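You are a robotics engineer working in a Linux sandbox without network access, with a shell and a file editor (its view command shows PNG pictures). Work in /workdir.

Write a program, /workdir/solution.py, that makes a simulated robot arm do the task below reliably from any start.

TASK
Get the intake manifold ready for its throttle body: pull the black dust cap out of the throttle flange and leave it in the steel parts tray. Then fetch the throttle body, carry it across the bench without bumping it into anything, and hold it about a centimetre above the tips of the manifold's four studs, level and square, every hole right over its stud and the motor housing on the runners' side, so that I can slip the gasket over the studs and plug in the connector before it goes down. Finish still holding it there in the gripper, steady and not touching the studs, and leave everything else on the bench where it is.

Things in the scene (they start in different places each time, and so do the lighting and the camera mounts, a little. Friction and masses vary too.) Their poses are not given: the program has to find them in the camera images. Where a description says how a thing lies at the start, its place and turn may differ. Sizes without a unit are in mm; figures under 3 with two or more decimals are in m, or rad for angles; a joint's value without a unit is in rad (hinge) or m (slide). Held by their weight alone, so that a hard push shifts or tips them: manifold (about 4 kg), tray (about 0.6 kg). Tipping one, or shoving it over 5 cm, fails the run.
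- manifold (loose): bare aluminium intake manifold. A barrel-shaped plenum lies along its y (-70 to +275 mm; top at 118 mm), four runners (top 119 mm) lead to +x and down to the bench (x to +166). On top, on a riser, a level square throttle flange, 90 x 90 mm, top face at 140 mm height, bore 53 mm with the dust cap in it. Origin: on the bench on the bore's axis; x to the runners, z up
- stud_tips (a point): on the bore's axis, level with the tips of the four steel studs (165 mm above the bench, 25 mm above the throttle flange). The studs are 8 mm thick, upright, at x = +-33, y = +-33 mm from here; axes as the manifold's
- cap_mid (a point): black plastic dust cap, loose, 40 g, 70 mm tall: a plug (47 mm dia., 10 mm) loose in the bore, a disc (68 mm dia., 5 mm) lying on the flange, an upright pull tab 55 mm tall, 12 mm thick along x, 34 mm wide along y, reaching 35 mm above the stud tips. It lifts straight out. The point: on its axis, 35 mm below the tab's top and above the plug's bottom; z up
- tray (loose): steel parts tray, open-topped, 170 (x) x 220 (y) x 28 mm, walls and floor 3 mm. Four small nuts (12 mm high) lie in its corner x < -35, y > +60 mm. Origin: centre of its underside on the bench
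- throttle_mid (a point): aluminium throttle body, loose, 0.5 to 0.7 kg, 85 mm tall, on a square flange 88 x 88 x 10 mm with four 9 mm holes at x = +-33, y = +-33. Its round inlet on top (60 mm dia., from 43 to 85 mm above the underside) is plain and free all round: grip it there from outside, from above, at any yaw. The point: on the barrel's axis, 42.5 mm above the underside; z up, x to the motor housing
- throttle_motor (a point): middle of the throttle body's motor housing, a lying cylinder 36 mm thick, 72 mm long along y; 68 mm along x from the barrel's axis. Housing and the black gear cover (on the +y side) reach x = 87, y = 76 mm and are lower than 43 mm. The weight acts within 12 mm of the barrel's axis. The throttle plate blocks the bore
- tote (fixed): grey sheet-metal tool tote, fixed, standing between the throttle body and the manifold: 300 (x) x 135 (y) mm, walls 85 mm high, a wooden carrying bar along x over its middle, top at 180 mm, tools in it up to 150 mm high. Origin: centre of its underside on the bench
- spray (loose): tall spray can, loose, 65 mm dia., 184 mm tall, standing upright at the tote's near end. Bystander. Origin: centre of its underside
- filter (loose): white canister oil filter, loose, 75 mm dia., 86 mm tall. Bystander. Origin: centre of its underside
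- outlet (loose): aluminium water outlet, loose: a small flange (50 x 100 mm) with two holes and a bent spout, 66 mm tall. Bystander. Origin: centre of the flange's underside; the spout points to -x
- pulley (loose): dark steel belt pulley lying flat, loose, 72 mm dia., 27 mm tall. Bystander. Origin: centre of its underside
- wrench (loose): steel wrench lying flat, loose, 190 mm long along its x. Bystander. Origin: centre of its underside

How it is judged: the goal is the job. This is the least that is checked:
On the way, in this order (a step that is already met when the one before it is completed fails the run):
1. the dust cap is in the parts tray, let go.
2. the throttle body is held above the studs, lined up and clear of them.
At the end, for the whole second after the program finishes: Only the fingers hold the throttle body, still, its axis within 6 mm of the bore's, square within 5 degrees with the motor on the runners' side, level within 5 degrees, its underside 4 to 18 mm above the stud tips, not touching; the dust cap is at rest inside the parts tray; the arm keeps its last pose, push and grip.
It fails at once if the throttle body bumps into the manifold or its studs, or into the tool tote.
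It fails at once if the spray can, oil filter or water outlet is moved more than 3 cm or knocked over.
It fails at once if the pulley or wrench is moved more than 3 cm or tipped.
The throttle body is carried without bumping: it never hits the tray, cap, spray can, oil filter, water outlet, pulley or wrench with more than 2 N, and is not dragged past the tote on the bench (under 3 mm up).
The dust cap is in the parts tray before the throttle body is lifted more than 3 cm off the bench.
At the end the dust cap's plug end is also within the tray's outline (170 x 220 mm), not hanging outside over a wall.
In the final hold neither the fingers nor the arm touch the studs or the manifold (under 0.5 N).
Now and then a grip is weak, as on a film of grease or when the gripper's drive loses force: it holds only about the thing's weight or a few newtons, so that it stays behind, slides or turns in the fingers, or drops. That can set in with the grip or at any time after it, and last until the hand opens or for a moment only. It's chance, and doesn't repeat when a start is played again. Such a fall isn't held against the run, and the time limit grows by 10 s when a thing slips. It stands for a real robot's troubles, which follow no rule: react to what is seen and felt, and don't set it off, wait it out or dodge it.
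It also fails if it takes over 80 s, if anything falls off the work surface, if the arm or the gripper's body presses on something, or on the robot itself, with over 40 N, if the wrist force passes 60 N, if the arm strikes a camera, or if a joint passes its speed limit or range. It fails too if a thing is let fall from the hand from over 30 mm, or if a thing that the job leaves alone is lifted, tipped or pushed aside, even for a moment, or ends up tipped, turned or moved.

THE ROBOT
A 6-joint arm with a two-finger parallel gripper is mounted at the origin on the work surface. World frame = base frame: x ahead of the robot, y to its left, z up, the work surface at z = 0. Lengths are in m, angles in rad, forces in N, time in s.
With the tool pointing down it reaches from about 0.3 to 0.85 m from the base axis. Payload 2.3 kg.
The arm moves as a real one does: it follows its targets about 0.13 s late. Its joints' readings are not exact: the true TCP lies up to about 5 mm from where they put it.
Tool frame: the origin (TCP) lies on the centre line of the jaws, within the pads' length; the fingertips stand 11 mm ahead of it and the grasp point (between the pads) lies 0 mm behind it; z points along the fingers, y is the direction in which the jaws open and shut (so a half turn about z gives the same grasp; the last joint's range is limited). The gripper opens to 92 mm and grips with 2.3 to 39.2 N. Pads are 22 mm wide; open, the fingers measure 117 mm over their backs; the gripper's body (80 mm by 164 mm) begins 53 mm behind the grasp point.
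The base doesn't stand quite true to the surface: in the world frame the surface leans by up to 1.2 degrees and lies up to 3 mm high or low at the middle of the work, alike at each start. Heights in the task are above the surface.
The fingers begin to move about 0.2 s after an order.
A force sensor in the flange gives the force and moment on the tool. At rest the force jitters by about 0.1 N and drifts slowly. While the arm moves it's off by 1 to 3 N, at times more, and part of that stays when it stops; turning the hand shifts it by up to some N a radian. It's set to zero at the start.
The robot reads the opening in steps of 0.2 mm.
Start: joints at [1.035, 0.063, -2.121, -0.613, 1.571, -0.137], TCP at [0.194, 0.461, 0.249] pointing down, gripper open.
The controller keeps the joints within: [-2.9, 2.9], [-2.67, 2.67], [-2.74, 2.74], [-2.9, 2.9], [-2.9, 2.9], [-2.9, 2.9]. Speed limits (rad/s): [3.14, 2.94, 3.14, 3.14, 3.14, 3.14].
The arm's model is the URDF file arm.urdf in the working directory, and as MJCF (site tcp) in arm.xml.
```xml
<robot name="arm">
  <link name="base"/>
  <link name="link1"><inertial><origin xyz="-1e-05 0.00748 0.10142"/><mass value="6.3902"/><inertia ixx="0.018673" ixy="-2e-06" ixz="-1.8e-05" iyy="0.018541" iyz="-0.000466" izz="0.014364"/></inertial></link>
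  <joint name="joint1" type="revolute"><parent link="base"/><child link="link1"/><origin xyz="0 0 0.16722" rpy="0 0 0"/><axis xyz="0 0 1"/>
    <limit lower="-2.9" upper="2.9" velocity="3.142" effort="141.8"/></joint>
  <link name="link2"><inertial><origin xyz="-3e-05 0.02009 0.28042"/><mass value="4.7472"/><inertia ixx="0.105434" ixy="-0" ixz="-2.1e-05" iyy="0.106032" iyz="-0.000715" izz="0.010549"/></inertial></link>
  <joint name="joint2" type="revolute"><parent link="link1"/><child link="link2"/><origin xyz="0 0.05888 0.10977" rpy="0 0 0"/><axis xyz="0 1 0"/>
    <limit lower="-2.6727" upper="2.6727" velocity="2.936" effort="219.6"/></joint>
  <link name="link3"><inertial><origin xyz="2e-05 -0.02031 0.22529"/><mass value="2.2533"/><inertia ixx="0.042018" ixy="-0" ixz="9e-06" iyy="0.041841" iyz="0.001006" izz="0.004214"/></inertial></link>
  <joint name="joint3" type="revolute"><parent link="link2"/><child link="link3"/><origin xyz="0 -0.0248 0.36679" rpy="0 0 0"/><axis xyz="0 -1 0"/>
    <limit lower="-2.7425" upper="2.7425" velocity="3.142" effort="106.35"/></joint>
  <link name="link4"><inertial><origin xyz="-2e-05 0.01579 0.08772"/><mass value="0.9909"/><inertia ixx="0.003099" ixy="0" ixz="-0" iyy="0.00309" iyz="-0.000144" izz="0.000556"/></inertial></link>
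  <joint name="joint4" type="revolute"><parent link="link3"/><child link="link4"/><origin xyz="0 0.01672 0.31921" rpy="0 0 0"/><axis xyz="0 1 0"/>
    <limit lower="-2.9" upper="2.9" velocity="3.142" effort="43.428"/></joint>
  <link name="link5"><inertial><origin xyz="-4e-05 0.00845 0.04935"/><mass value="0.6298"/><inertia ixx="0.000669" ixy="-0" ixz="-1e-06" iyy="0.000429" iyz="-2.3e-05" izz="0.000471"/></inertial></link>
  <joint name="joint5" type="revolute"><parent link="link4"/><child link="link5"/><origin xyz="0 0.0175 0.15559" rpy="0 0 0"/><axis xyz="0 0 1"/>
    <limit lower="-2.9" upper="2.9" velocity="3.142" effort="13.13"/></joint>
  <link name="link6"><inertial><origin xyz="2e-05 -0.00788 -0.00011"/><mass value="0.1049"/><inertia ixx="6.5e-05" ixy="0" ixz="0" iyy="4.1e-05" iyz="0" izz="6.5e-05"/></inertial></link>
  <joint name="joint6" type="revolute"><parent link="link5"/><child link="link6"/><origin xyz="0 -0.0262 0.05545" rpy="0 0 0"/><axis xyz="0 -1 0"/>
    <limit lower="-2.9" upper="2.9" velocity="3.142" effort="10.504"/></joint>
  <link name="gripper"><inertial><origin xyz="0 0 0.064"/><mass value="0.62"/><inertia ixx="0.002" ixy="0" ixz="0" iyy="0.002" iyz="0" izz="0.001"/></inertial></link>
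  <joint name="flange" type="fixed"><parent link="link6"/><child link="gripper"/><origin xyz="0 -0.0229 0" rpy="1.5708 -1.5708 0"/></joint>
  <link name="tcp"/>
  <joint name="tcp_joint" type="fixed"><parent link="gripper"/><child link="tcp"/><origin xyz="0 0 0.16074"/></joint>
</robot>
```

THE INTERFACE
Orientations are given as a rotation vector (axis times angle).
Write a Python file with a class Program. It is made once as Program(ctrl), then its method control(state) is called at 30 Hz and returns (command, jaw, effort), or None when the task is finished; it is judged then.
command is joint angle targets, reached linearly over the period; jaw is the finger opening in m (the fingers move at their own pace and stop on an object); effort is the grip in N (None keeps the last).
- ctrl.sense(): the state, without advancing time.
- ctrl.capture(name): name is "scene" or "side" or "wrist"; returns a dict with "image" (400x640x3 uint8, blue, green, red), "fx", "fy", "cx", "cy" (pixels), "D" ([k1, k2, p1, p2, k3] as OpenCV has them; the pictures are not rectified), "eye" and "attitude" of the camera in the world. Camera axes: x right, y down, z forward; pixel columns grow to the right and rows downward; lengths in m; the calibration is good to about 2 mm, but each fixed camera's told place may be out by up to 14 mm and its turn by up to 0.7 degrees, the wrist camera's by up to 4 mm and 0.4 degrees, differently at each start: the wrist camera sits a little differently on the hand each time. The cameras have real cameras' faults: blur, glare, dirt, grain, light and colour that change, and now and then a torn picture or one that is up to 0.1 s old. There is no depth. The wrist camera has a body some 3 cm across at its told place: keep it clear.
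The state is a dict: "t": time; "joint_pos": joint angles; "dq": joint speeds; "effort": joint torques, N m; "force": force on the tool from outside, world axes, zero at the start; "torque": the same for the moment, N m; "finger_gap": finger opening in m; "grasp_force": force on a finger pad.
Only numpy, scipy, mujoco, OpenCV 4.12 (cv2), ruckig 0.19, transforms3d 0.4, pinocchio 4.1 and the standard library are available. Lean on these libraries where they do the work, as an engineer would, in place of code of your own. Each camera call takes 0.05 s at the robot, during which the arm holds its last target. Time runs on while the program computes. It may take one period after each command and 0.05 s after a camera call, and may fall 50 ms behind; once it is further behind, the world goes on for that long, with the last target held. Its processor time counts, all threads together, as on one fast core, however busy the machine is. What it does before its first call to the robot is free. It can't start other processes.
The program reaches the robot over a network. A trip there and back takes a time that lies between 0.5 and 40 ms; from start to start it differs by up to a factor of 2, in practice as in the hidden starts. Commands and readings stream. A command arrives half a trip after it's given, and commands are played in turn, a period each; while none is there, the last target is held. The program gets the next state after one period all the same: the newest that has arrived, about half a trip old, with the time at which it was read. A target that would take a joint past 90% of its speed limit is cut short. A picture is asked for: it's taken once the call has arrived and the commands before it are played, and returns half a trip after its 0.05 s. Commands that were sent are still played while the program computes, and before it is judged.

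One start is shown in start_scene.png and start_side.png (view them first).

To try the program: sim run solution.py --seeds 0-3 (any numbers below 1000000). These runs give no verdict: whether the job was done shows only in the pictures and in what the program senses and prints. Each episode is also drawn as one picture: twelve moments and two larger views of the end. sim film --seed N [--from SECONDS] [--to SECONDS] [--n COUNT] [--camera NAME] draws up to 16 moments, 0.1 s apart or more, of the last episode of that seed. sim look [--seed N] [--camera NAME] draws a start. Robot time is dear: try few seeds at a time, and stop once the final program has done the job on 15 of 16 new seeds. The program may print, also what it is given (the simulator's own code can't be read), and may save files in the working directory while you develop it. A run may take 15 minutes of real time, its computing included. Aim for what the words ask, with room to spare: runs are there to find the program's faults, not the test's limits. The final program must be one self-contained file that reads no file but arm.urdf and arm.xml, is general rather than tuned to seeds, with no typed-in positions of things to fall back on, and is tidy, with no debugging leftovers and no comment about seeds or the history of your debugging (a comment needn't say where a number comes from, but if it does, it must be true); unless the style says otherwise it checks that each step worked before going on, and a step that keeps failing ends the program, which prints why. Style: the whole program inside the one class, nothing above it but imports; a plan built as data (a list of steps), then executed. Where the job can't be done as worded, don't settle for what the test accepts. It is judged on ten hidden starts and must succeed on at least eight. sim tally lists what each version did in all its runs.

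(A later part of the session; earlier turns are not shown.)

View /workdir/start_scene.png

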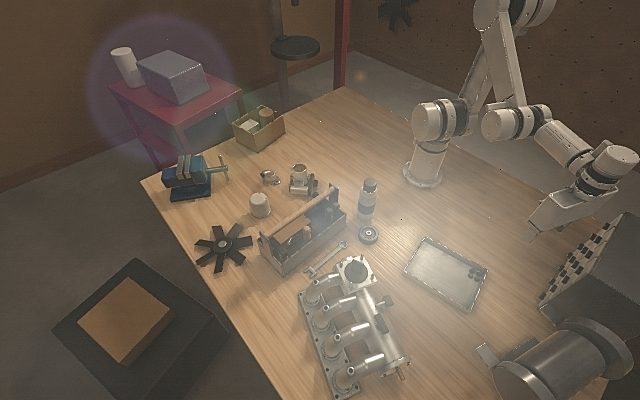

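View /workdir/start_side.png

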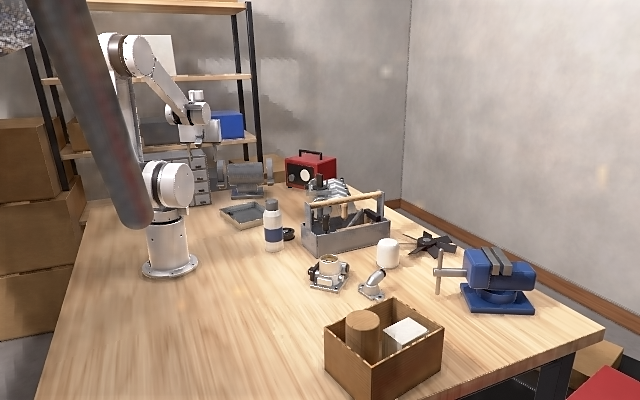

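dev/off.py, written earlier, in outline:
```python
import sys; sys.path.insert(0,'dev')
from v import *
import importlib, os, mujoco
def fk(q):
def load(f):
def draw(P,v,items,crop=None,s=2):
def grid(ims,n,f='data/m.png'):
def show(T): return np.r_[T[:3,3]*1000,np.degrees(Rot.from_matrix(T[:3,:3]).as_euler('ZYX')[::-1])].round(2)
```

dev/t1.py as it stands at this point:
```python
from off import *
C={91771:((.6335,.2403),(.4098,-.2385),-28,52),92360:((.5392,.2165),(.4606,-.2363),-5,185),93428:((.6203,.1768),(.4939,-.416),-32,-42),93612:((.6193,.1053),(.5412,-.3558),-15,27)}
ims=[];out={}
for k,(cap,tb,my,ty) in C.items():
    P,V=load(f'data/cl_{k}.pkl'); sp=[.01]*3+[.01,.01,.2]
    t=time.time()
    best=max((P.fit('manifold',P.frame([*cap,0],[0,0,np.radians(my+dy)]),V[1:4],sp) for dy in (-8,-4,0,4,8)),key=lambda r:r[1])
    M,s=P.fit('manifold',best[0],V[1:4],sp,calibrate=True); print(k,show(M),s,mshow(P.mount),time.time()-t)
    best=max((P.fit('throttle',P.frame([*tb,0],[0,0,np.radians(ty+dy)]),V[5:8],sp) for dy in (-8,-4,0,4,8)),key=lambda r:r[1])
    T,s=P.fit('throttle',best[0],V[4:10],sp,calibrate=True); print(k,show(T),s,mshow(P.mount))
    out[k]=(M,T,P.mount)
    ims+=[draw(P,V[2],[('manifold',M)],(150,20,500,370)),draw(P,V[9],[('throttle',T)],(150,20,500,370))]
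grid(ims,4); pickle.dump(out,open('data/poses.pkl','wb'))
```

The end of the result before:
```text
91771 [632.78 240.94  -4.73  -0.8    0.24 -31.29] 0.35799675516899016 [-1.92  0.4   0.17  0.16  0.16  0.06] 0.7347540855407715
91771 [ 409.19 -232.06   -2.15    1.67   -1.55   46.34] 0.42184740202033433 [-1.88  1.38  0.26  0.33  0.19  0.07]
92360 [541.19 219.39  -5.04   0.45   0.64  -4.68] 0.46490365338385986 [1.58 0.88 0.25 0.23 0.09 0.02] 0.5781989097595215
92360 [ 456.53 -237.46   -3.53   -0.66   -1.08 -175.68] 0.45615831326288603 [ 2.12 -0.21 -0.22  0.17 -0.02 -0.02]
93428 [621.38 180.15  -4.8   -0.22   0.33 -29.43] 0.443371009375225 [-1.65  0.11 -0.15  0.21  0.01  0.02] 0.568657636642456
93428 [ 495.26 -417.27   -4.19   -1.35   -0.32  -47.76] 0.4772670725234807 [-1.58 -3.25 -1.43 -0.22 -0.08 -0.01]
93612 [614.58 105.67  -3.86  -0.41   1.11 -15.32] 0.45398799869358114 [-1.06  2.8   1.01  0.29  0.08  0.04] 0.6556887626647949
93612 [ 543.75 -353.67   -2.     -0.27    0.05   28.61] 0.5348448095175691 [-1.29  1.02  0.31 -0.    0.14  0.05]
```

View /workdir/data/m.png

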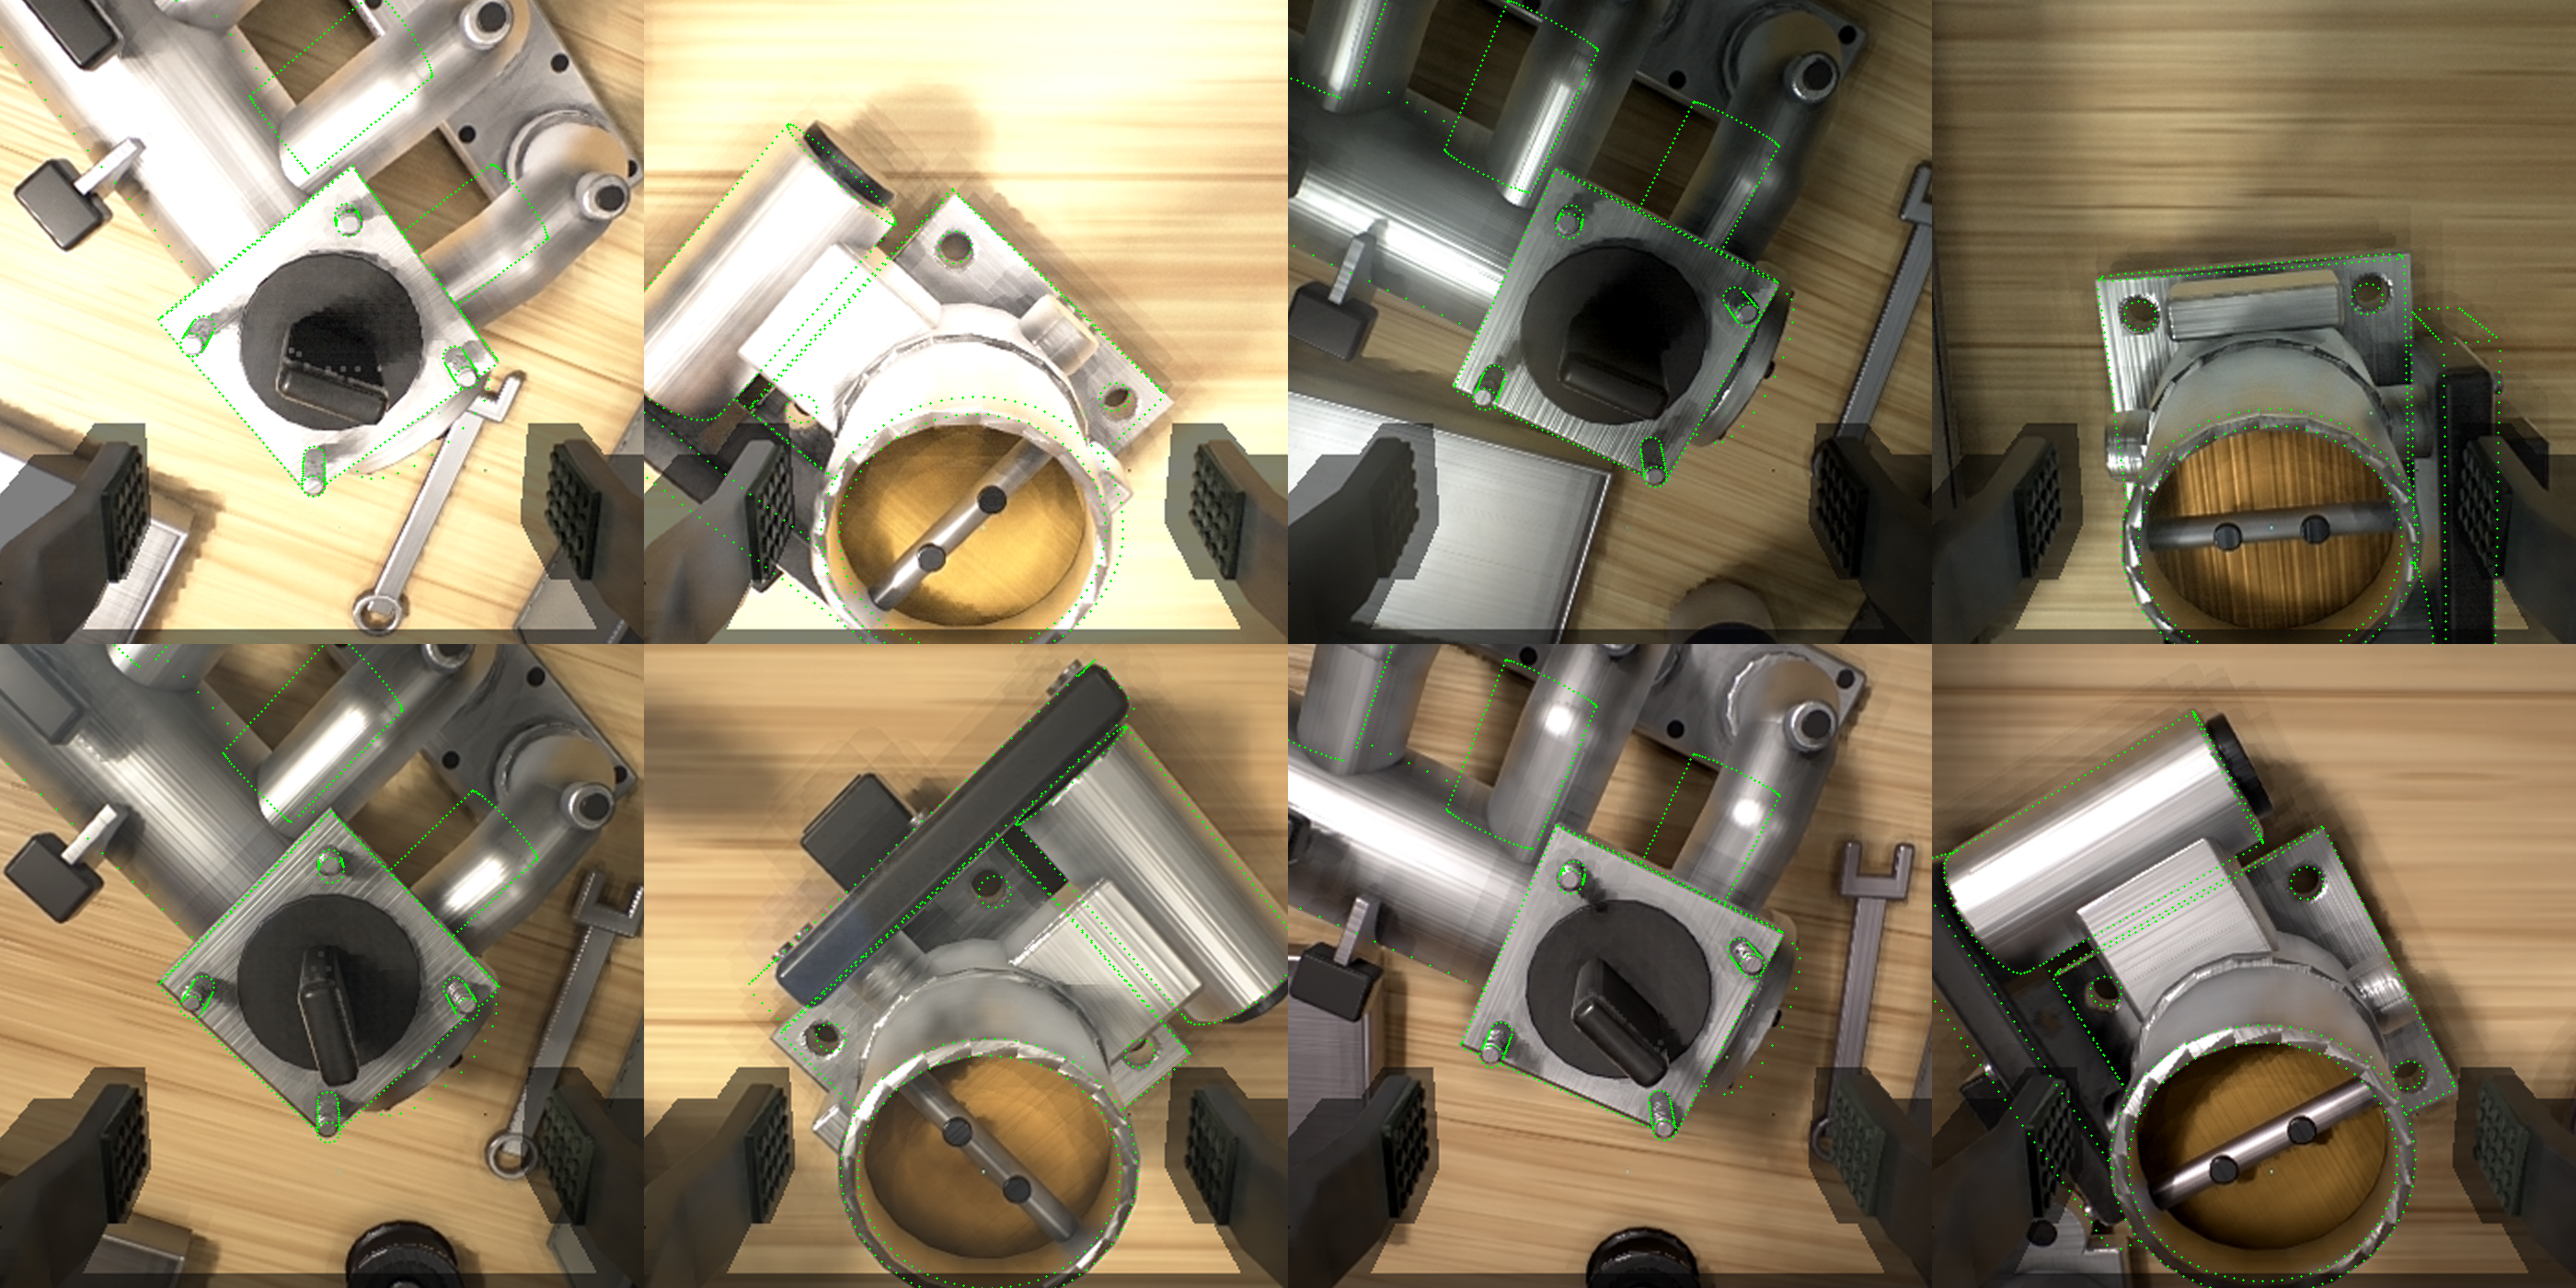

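```bash
cd /workdir; cat > dev/t2.py <<'E'
from off import *
out=pickle.load(open('data/poses.pkl','rb'))
D=[]
for k,(M,T,mt) in out.items():
    P,V=load(f'data/cl_{k}.pkl'); P.mount=mt; D.append((P,V,M,T))
def sweep(which,sl,z,box,res,step):
    xs=np.arange(box[0],box[1],res); ys=np.arange(box[3],box[2],-res); X,Y=np.meshgrid(xs,ys)
    pts=np.stack([X,Y,0*X+z],-1)/1000; acc=0; w=0
    for P,V,M,T in D:
        for v in V[sl]:
            uv=P.pixels(P.apply(np.linalg.inv(v['told']@P.mount)@(M,T)[which],pts)).astype('f4')
            c=cv2.remap(v['clear'],uv,None,0)[...,None].astype('f4'); acc=acc+c*cv2.remap(v['image'],uv,None,1); w=w+c
    im=np.clip(acc/(w+1e-3)*1.25,0,255).astype('u1')
    for x in range(-300,300,step):
        u=int((x-box[0])/res); cv2.line(im,(u,0),(u,8),(0,255,0)); cv2.putText(im,str(x),(u-8,20),0,.35,(0,255,255))
        u=int((box[3]-x)/res); cv2.line(im,(0,u),(8,u),(0,255,0)); cv2.putText(im,str(x),(10,u+4),0,.35,(0,255,255))
    cv2.putText(im,'z=%g'%z,(40,45),0,.7,(0,0,255),2)
    return im
if __name__=='__main__':
    grid([sweep(0,slice(1,4),z,(-100,200,-100,300),.5,20) for z in (10,80,100,110,120,130)],3,'data/m0.png')
    grid([sweep(1,slice(5,10),z,(-60,100,-60,90),.25,20) for z in (10,24,32,40,48,85)],3,'data/m1.png')
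E
python dev/t2.py
```

View /workdir/data/m0.png

View /workdir/data/m1.png

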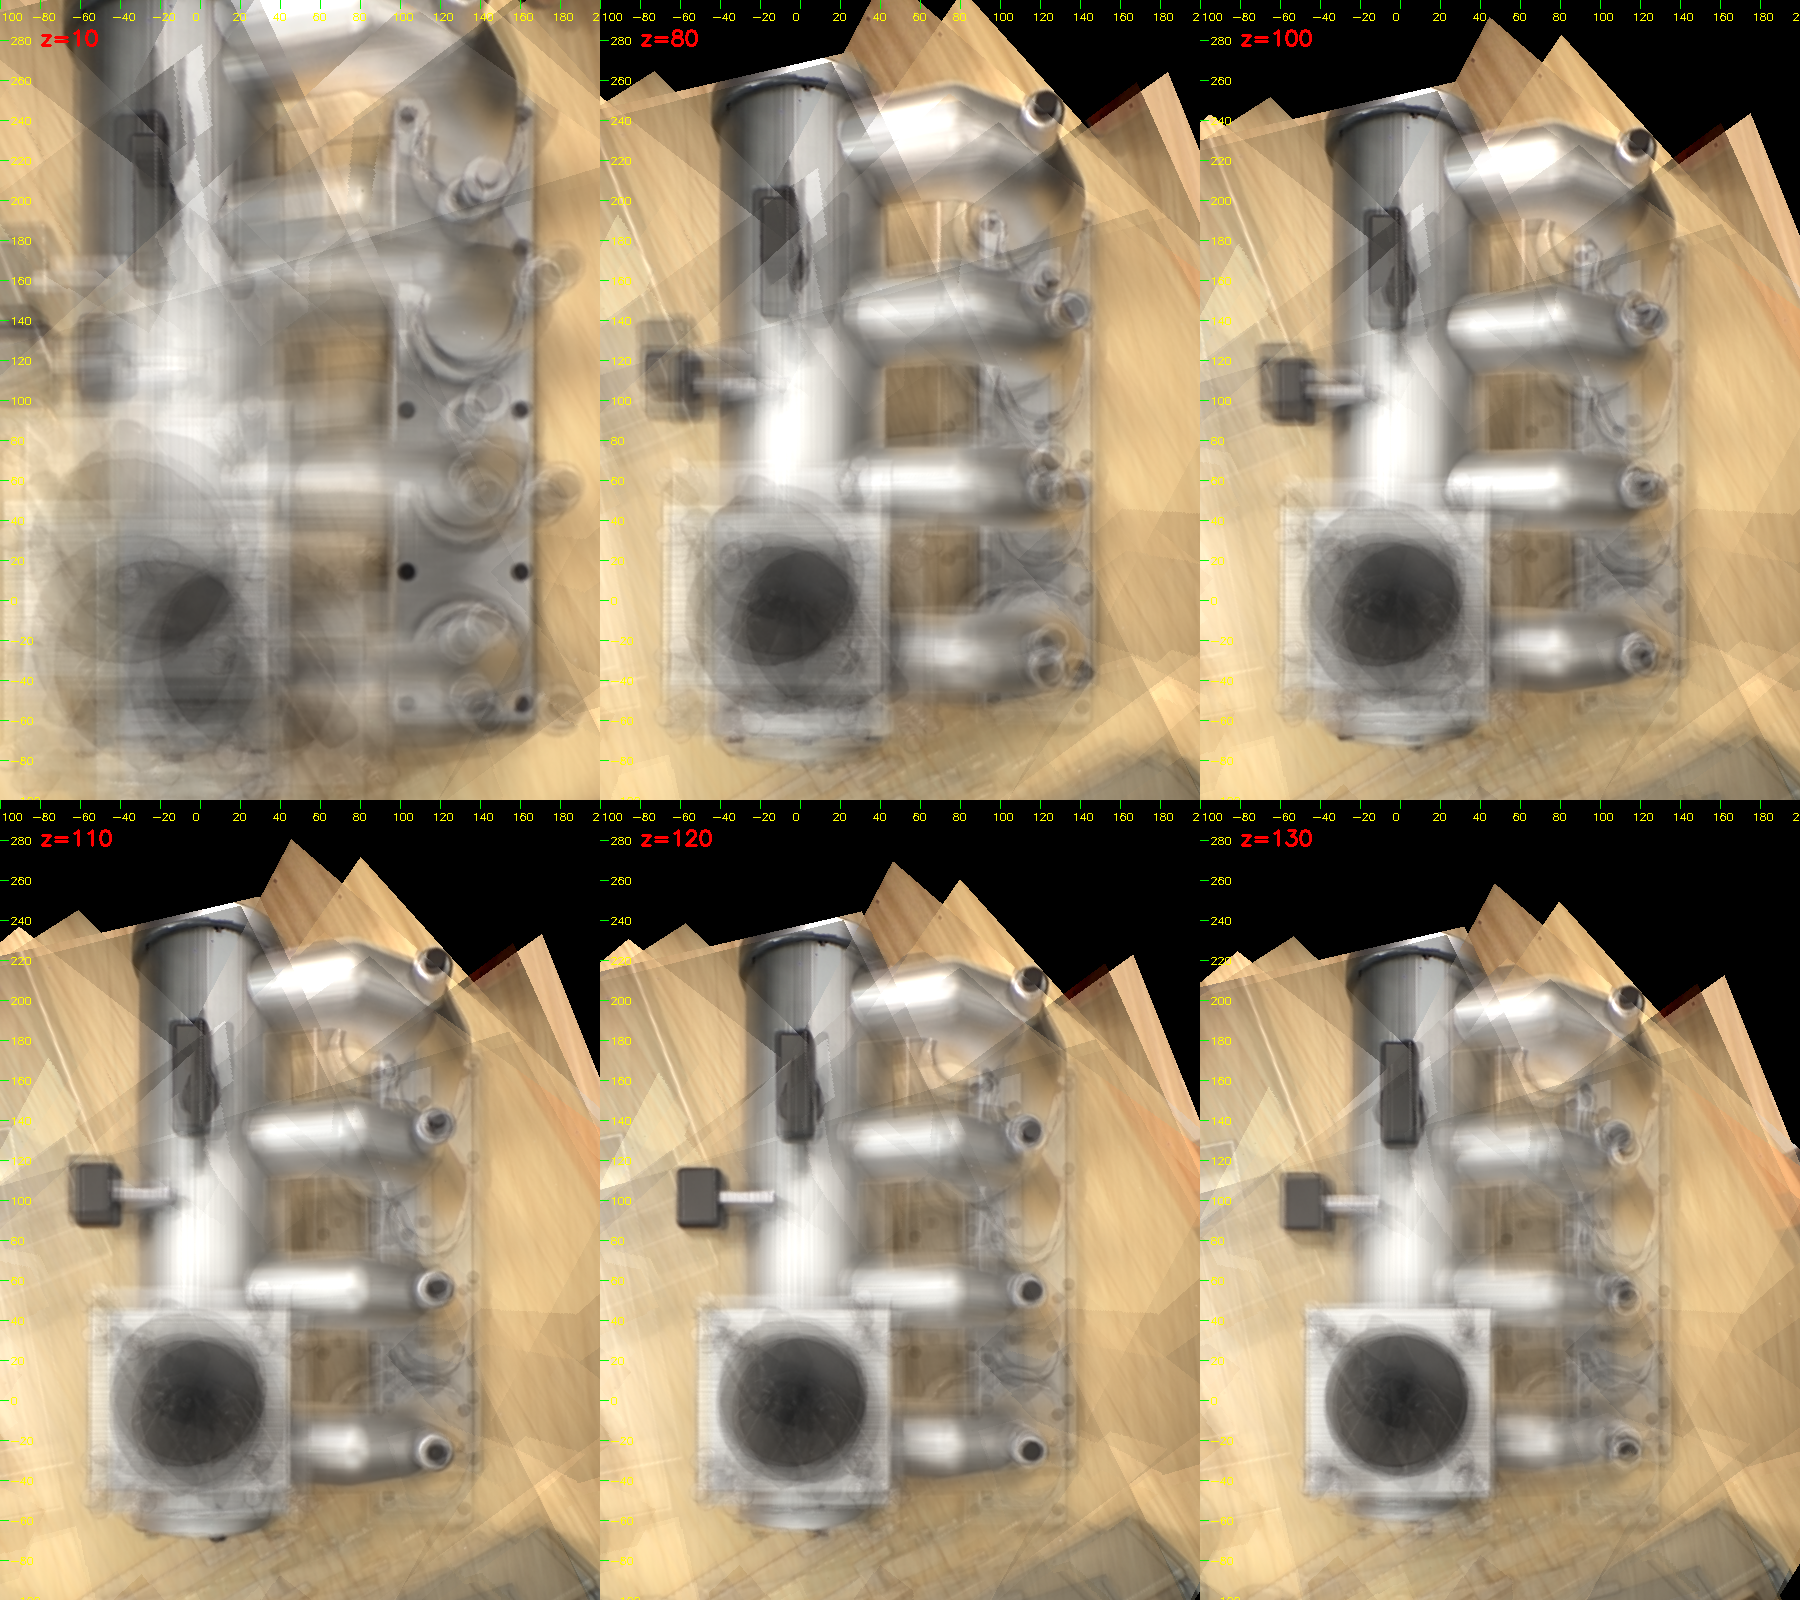

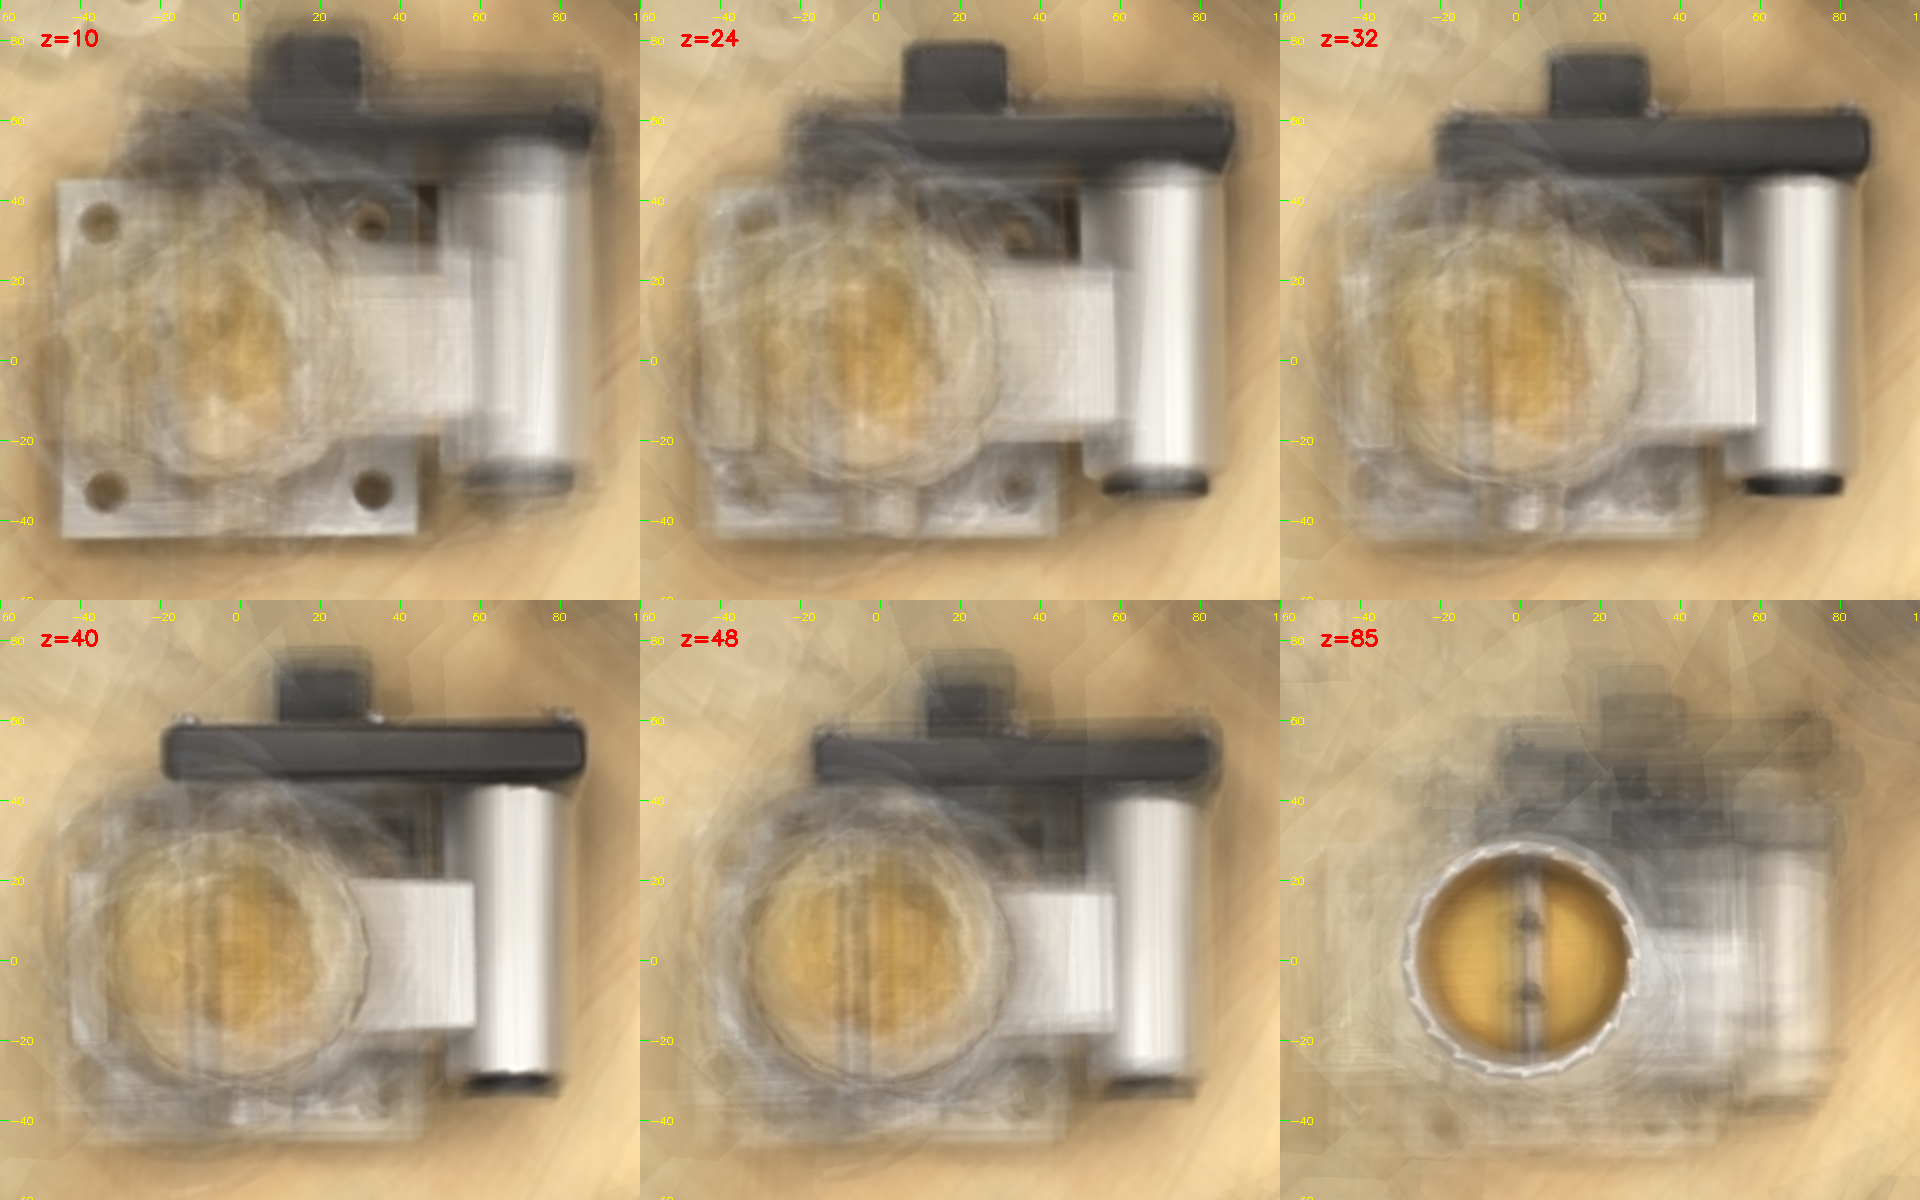

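```bash
cd /workdir; cat > dev/t3.py <<'E'
from off import *
CO=Program.CORNERS
# kind, centre, size, role, free mask (cx cy cz s...)
MAN=[("box",(0,0,134),(90,90,12),"solid",''),
 *[("z",(x,y,152.5),(8,25),"solid",'') for x,y in CO],
 *[("z",(116,y,118),(11,0),"mark",'012 3') for y in (-25,55,135,215)],
 *[("z",(x,y,12),(8,0),"mark",'012 3') for x in (103,160) for y in (-52,15,95,175)],
 ("box",(131.5,95,5),(69,314,10),"solid",'012 345'),
 ("box",(-50,102,114),(21,30,16),"solid",'012 345'),
 ("box",(0,155,123),(18,54,10),"solid",'012 345'),
 ("y",(0,95,80),(76,310),"solid",'02 3'),
 *[("x",(55,y,99),(38,60),"screen",'') for y in (-25,55,135,215)],
 *[("z",(122,y,60),(44,100),"screen",'') for y in (-25,55,135,215)],
]
THR=[("box",(0,0,5),(88,88,10),"solid",''),
 *[("z",(x,y,10),(9,0),"mark",'3') for x,y in CO],
 ("z",(0,0,85),(60,0),"mark",'3'),("z",(0,0,85),(53,0),"mark",'3'),
 ("tube",(0,0,47),(59,75),"screen",''),
 ("y",(68,8,22),(36,72),"solid",'12'),
 ("y",(68,-30.5,22),(27,5),"solid",'12 34'),
 ("box",(34,51.5,23),(106,15,38),"solid",'012 345'),
 ("box",(20,67.5,24),(24,17,16),"solid",'012 345'),
 ("box",(43,1,23),(30,38,24),"solid",'012 345'),
 ("box",(-37,0,23),(9,44,26),"solid",'012 345'),
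 ("y",(0,0,70),(6.5,50),"solid",'2 3'),
 *[("z",(0,y,74),(5.5,0),"mark",'12 3') for y in (-10,10)],
 ("z",(0,0,26),(64,32),"screen",''),
]
S={'manifold':[[k,np.array(c,float),np.array(s,float),r,f] for k,c,s,r,f in MAN],'throttle':[[k,np.array(c,float),np.array(s,float),r,f] for k,c,s,r,f in THR]}
out=pickle.load(open('data/poses.pkl','rb')); D=[]
for k,(M,T,mt) in out.items():
    P,V=load(f'data/cl_{k}.pkl'); P.mount=mt; D.append([P,V,{'manifold':M,'throttle':T,'cap':M@P.frame((0,0,.14))},k])
from t2 import sweep
grid([sweep(1,slice(5,10),z,(-40,40,-40,40),.25,20) for z in (55,60,65,70,75,80)],3,'data/m1.png')
for it in range(10):
  for name,sl in (('manifold',slice(1,4)),('throttle',slice(4,10))):
    part=D[0][0].build_part([s[:4] for s in S[name]]); rowsall=[]
    for P,V,Ps,k in D:
        P.parts[name]=part
        P.mount=np.eye(4) if name=='manifold' else P.mount
        keep=P.mount
        Ps[name],sc=P.fit(name,Ps[name],V[sl],[.01]*3+[.02,.02,.2],calibrate=True,reaches=(5,4,3,2,2,1.5,1.5))
        if it==9: print(k,name,show(Ps[name]),round(sc,2),mshow(P.mount)); Ps[name+'m']=P.mount
        for v in V[sl]:
            cam=v['told']@P.mount; r=P.outline(name,Ps[name],cam); rel=np.linalg.inv(cam)@Ps[name]; pts=P.apply(rel,r[:,:3])
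            reach=max(2,7-it)
            n,o,w,seen=P.measure_edges(v,pts,r[:,3:6]@rel[:3,:3].T,reach)
            pull=n*P.K[0,0]/pts[:,2:]; pull=np.c_[pull,-(pull*pts[:,:2]).sum(1)/pts[:,2]]@rel[:3,:3]/1000
            rowsall.append(np.c_[r[:,:3]*1000,r[:,6],pull,o,w][seen])
    A=np.vstack(rowsall)
    for i,s in enumerate(S[name]):
        a=A[A[:,3]==i]; f=[int(c) for c in s[4] if c!=' ']
        if it==9 and len(a): print('  ',s[0],s[1].round(1),s[2].round(1),len(a),'match %.2f'%np.mean(a[:,8]*(abs(a[:,7])<.8)))
        if not f or len(a)<10: continue
        rel=a[:,:3]-s[1]; pull=a[:,4:7]
        if s[0]=='box': Js=pull*np.sign(rel)*(abs(abs(rel)-s[2]/2)<1e-6)/2
        else:
            kk='xyz'.index(s[0]); rad=rel.copy(); rad[:,kk]=0
            Js=np.c_[(pull*rad).sum(1)/s[2][0],pull[:,kk]*np.sign(rel[:,kk])*(abs(abs(rel[:,kk])-s[2][1]/2)<1e-6)/2]
        J=np.c_[pull,Js][:,f]; x=np.zeros(len(f))
        for _ in range(6):
            w=a[:,8]/(1+((a[:,7]-J@x)/(.35*reach))**2); x=np.linalg.solve(J.T*w@J+1*np.eye(len(f)),J.T@(w*a[:,7]))
        v=np.r_[s[1],s[2]]; v[f]+=x; s[1],s[2]=v[:3],v[3:]
ims=[]
for P,V,Ps,k in D:
    P.mount=Ps['manifoldm']; ims+=[draw(P,V[2],[('manifold',Ps['manifold'])],(120,0,520,370))]
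    P.mount=Ps['throttlem']; ims+=[draw(P,V[9],[('throttle',Ps['throttle'])],(120,0,520,370))]
grid(ims[:4],2,'data/m.png');grid(ims[4:],2,'data/m0.png')
pickle.dump({k:(Ps['manifold'],Ps['throttle'],Ps['manifoldm']) for P,V,Ps,k in D},open('data/poses2.pkl','wb'))
E
python dev/t3.py
```

View /workdir/data/m.png

View /workdir/data/m1.png

```text
91771 manifold [631.88 241.74  -4.5   -0.76   0.69 -31.34] 0.63 [-2.38  0.37  0.1   0.16  0.25  0.09]
92360 manifold [540.11 217.25  -4.31  -0.4    1.02  -4.61] 0.69 [1.68 0.87 0.25 0.19 0.1  0.02]
93428 manifold [620.05 179.52  -5.35  -0.73   0.64 -29.44] 0.7 [-0.93 -0.61 -0.2   0.08 -0.17 -0.04]
93612 manifold [615.03 105.13  -3.    -0.55   0.87 -15.26] 0.69 [-1.71  2.35  0.69  0.14  0.24  0.09]
   box [  0.   0. 134.] [90. 90. 12.] 2704 match 0.62
   z [ 33.   33.  152.5] [ 8. 25.] 550 match 0.66
   z [ 33.  -33.  152.5] [ 8. 25.] 551 match 0.62
   z [-33.   33.  152.5] [ 8. 25.] 556 match 0.68
   z [-33.  -33.  152.5] [ 8. 25.] 556 match 0.69
   z [115.5 -25.2 119.6] [9.9 0. ] 143 match 0.86
   z [115.6  55.  119. ] [10.2  0. ] 178 match 0.79
   z [115.4 135.1 118.7] [10.6  0. ] 128 match 0.67
   z [116.4 215.2 118.1] [12.3  0. ] 24 match 0.82
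   z [102.3 -50.9  19.7] [7.8 0. ] 107 match 0.66
   z [103.1  14.6  13.4] [7.9 0. ] 168 match 0.98
   z [103.2  94.9  12.7] [7.9 0. ] 162 match 0.72
   z [101.9 176.3  13.4] [9.1 0. ] 60 match 0.23
   z [159.9 -50.7  11.9] [8.2 0. ] 28 match 0.99
   z [159.3  14.5  13.5] [8.2 0. ] 128 match 0.99
   z [160.2  94.9  11.6] [8.1 0. ] 56 match 0.97
   z [160. 175.  12.] [8. 0.] 6 match 0.65
   box [132.   94.8   3.5] [ 73.9 312.5   0. ] 986 match 0.64
   box [-50.  100.2 117.5] [20.7 29.1 13.2] 1051 match 0.69
   box [  0.2 150.5 133.3] [17.6 49.6  9. ] 727 match 0.74
   y [ 0.6 95.  71.2] [ 84. 310.] 515 match 0.52
91771 throttle [ 409.03 -232.51    1.59    0.1     0.54   46.49] 0.68 [-2.75  0.67 -0.19  0.16  0.3   0.1 ]
92360 throttle [ 456.95 -238.43    0.25   -0.07   -0.93 -174.8 ] 0.67 [1.71 0.97 0.23 0.17 0.1  0.  ]
93428 throttle [ 495.14 -416.17   -0.19   -0.94    0.27  -46.98] 0.69 [-1.34 -0.05 -0.31  0.14 -0.1  -0.03]
93612 throttle [ 543.07 -353.62    0.79   -0.18    0.64   29.01] 0.71 [-1.7   3.04  0.64  0.24  0.23  0.08]
   box [0. 0. 5.] [88. 88. 10.] 3348 match 0.75
   z [33. 33. 10.] [7.2 0. ] 230 match 0.45
   z [ 33. -33.  10.] [9. 0.] 280 match 0.69
   z [-33.  33.  10.] [9.6 0. ] 229 match 0.60
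   z [-33. -33.  10.] [9.7 0. ] 256 match 0.73
   z [ 0.  0. 85.] [57.9  0. ] 2071 match 0.61
   z [ 0.  0. 85.] [52.  0.] 1878 match 0.78
   y [68.   6.7 22.5] [36. 72.] 2697 match 0.64
   y [ 68.  -31.9  24.5] [25.1  4.8] 1076 match 0.76
   box [33.6 50.7 24.8] [104.2  14.   29.1] 3019 match 0.68
   box [19.5 67.8 27.2] [25.4 18.3 -0. ] 1432 match 0.83
   box [41.9  0.4 20.6] [32.  36.3 35.1] 1211 match 0.69
   box [-37.2   0.2  24.1] [ 9.4 42.2 26. ] 1589 match 0.58
   y [ 0.   0.  71.8] [ 5. 50.] 1471 match 0.48
   z [ 0.  -9.1 78. ] [5.9 0. ] 336 match 0.74
   z [ 0.   8.9 78. ] [6.1 0. ] 336 match 0.74
```

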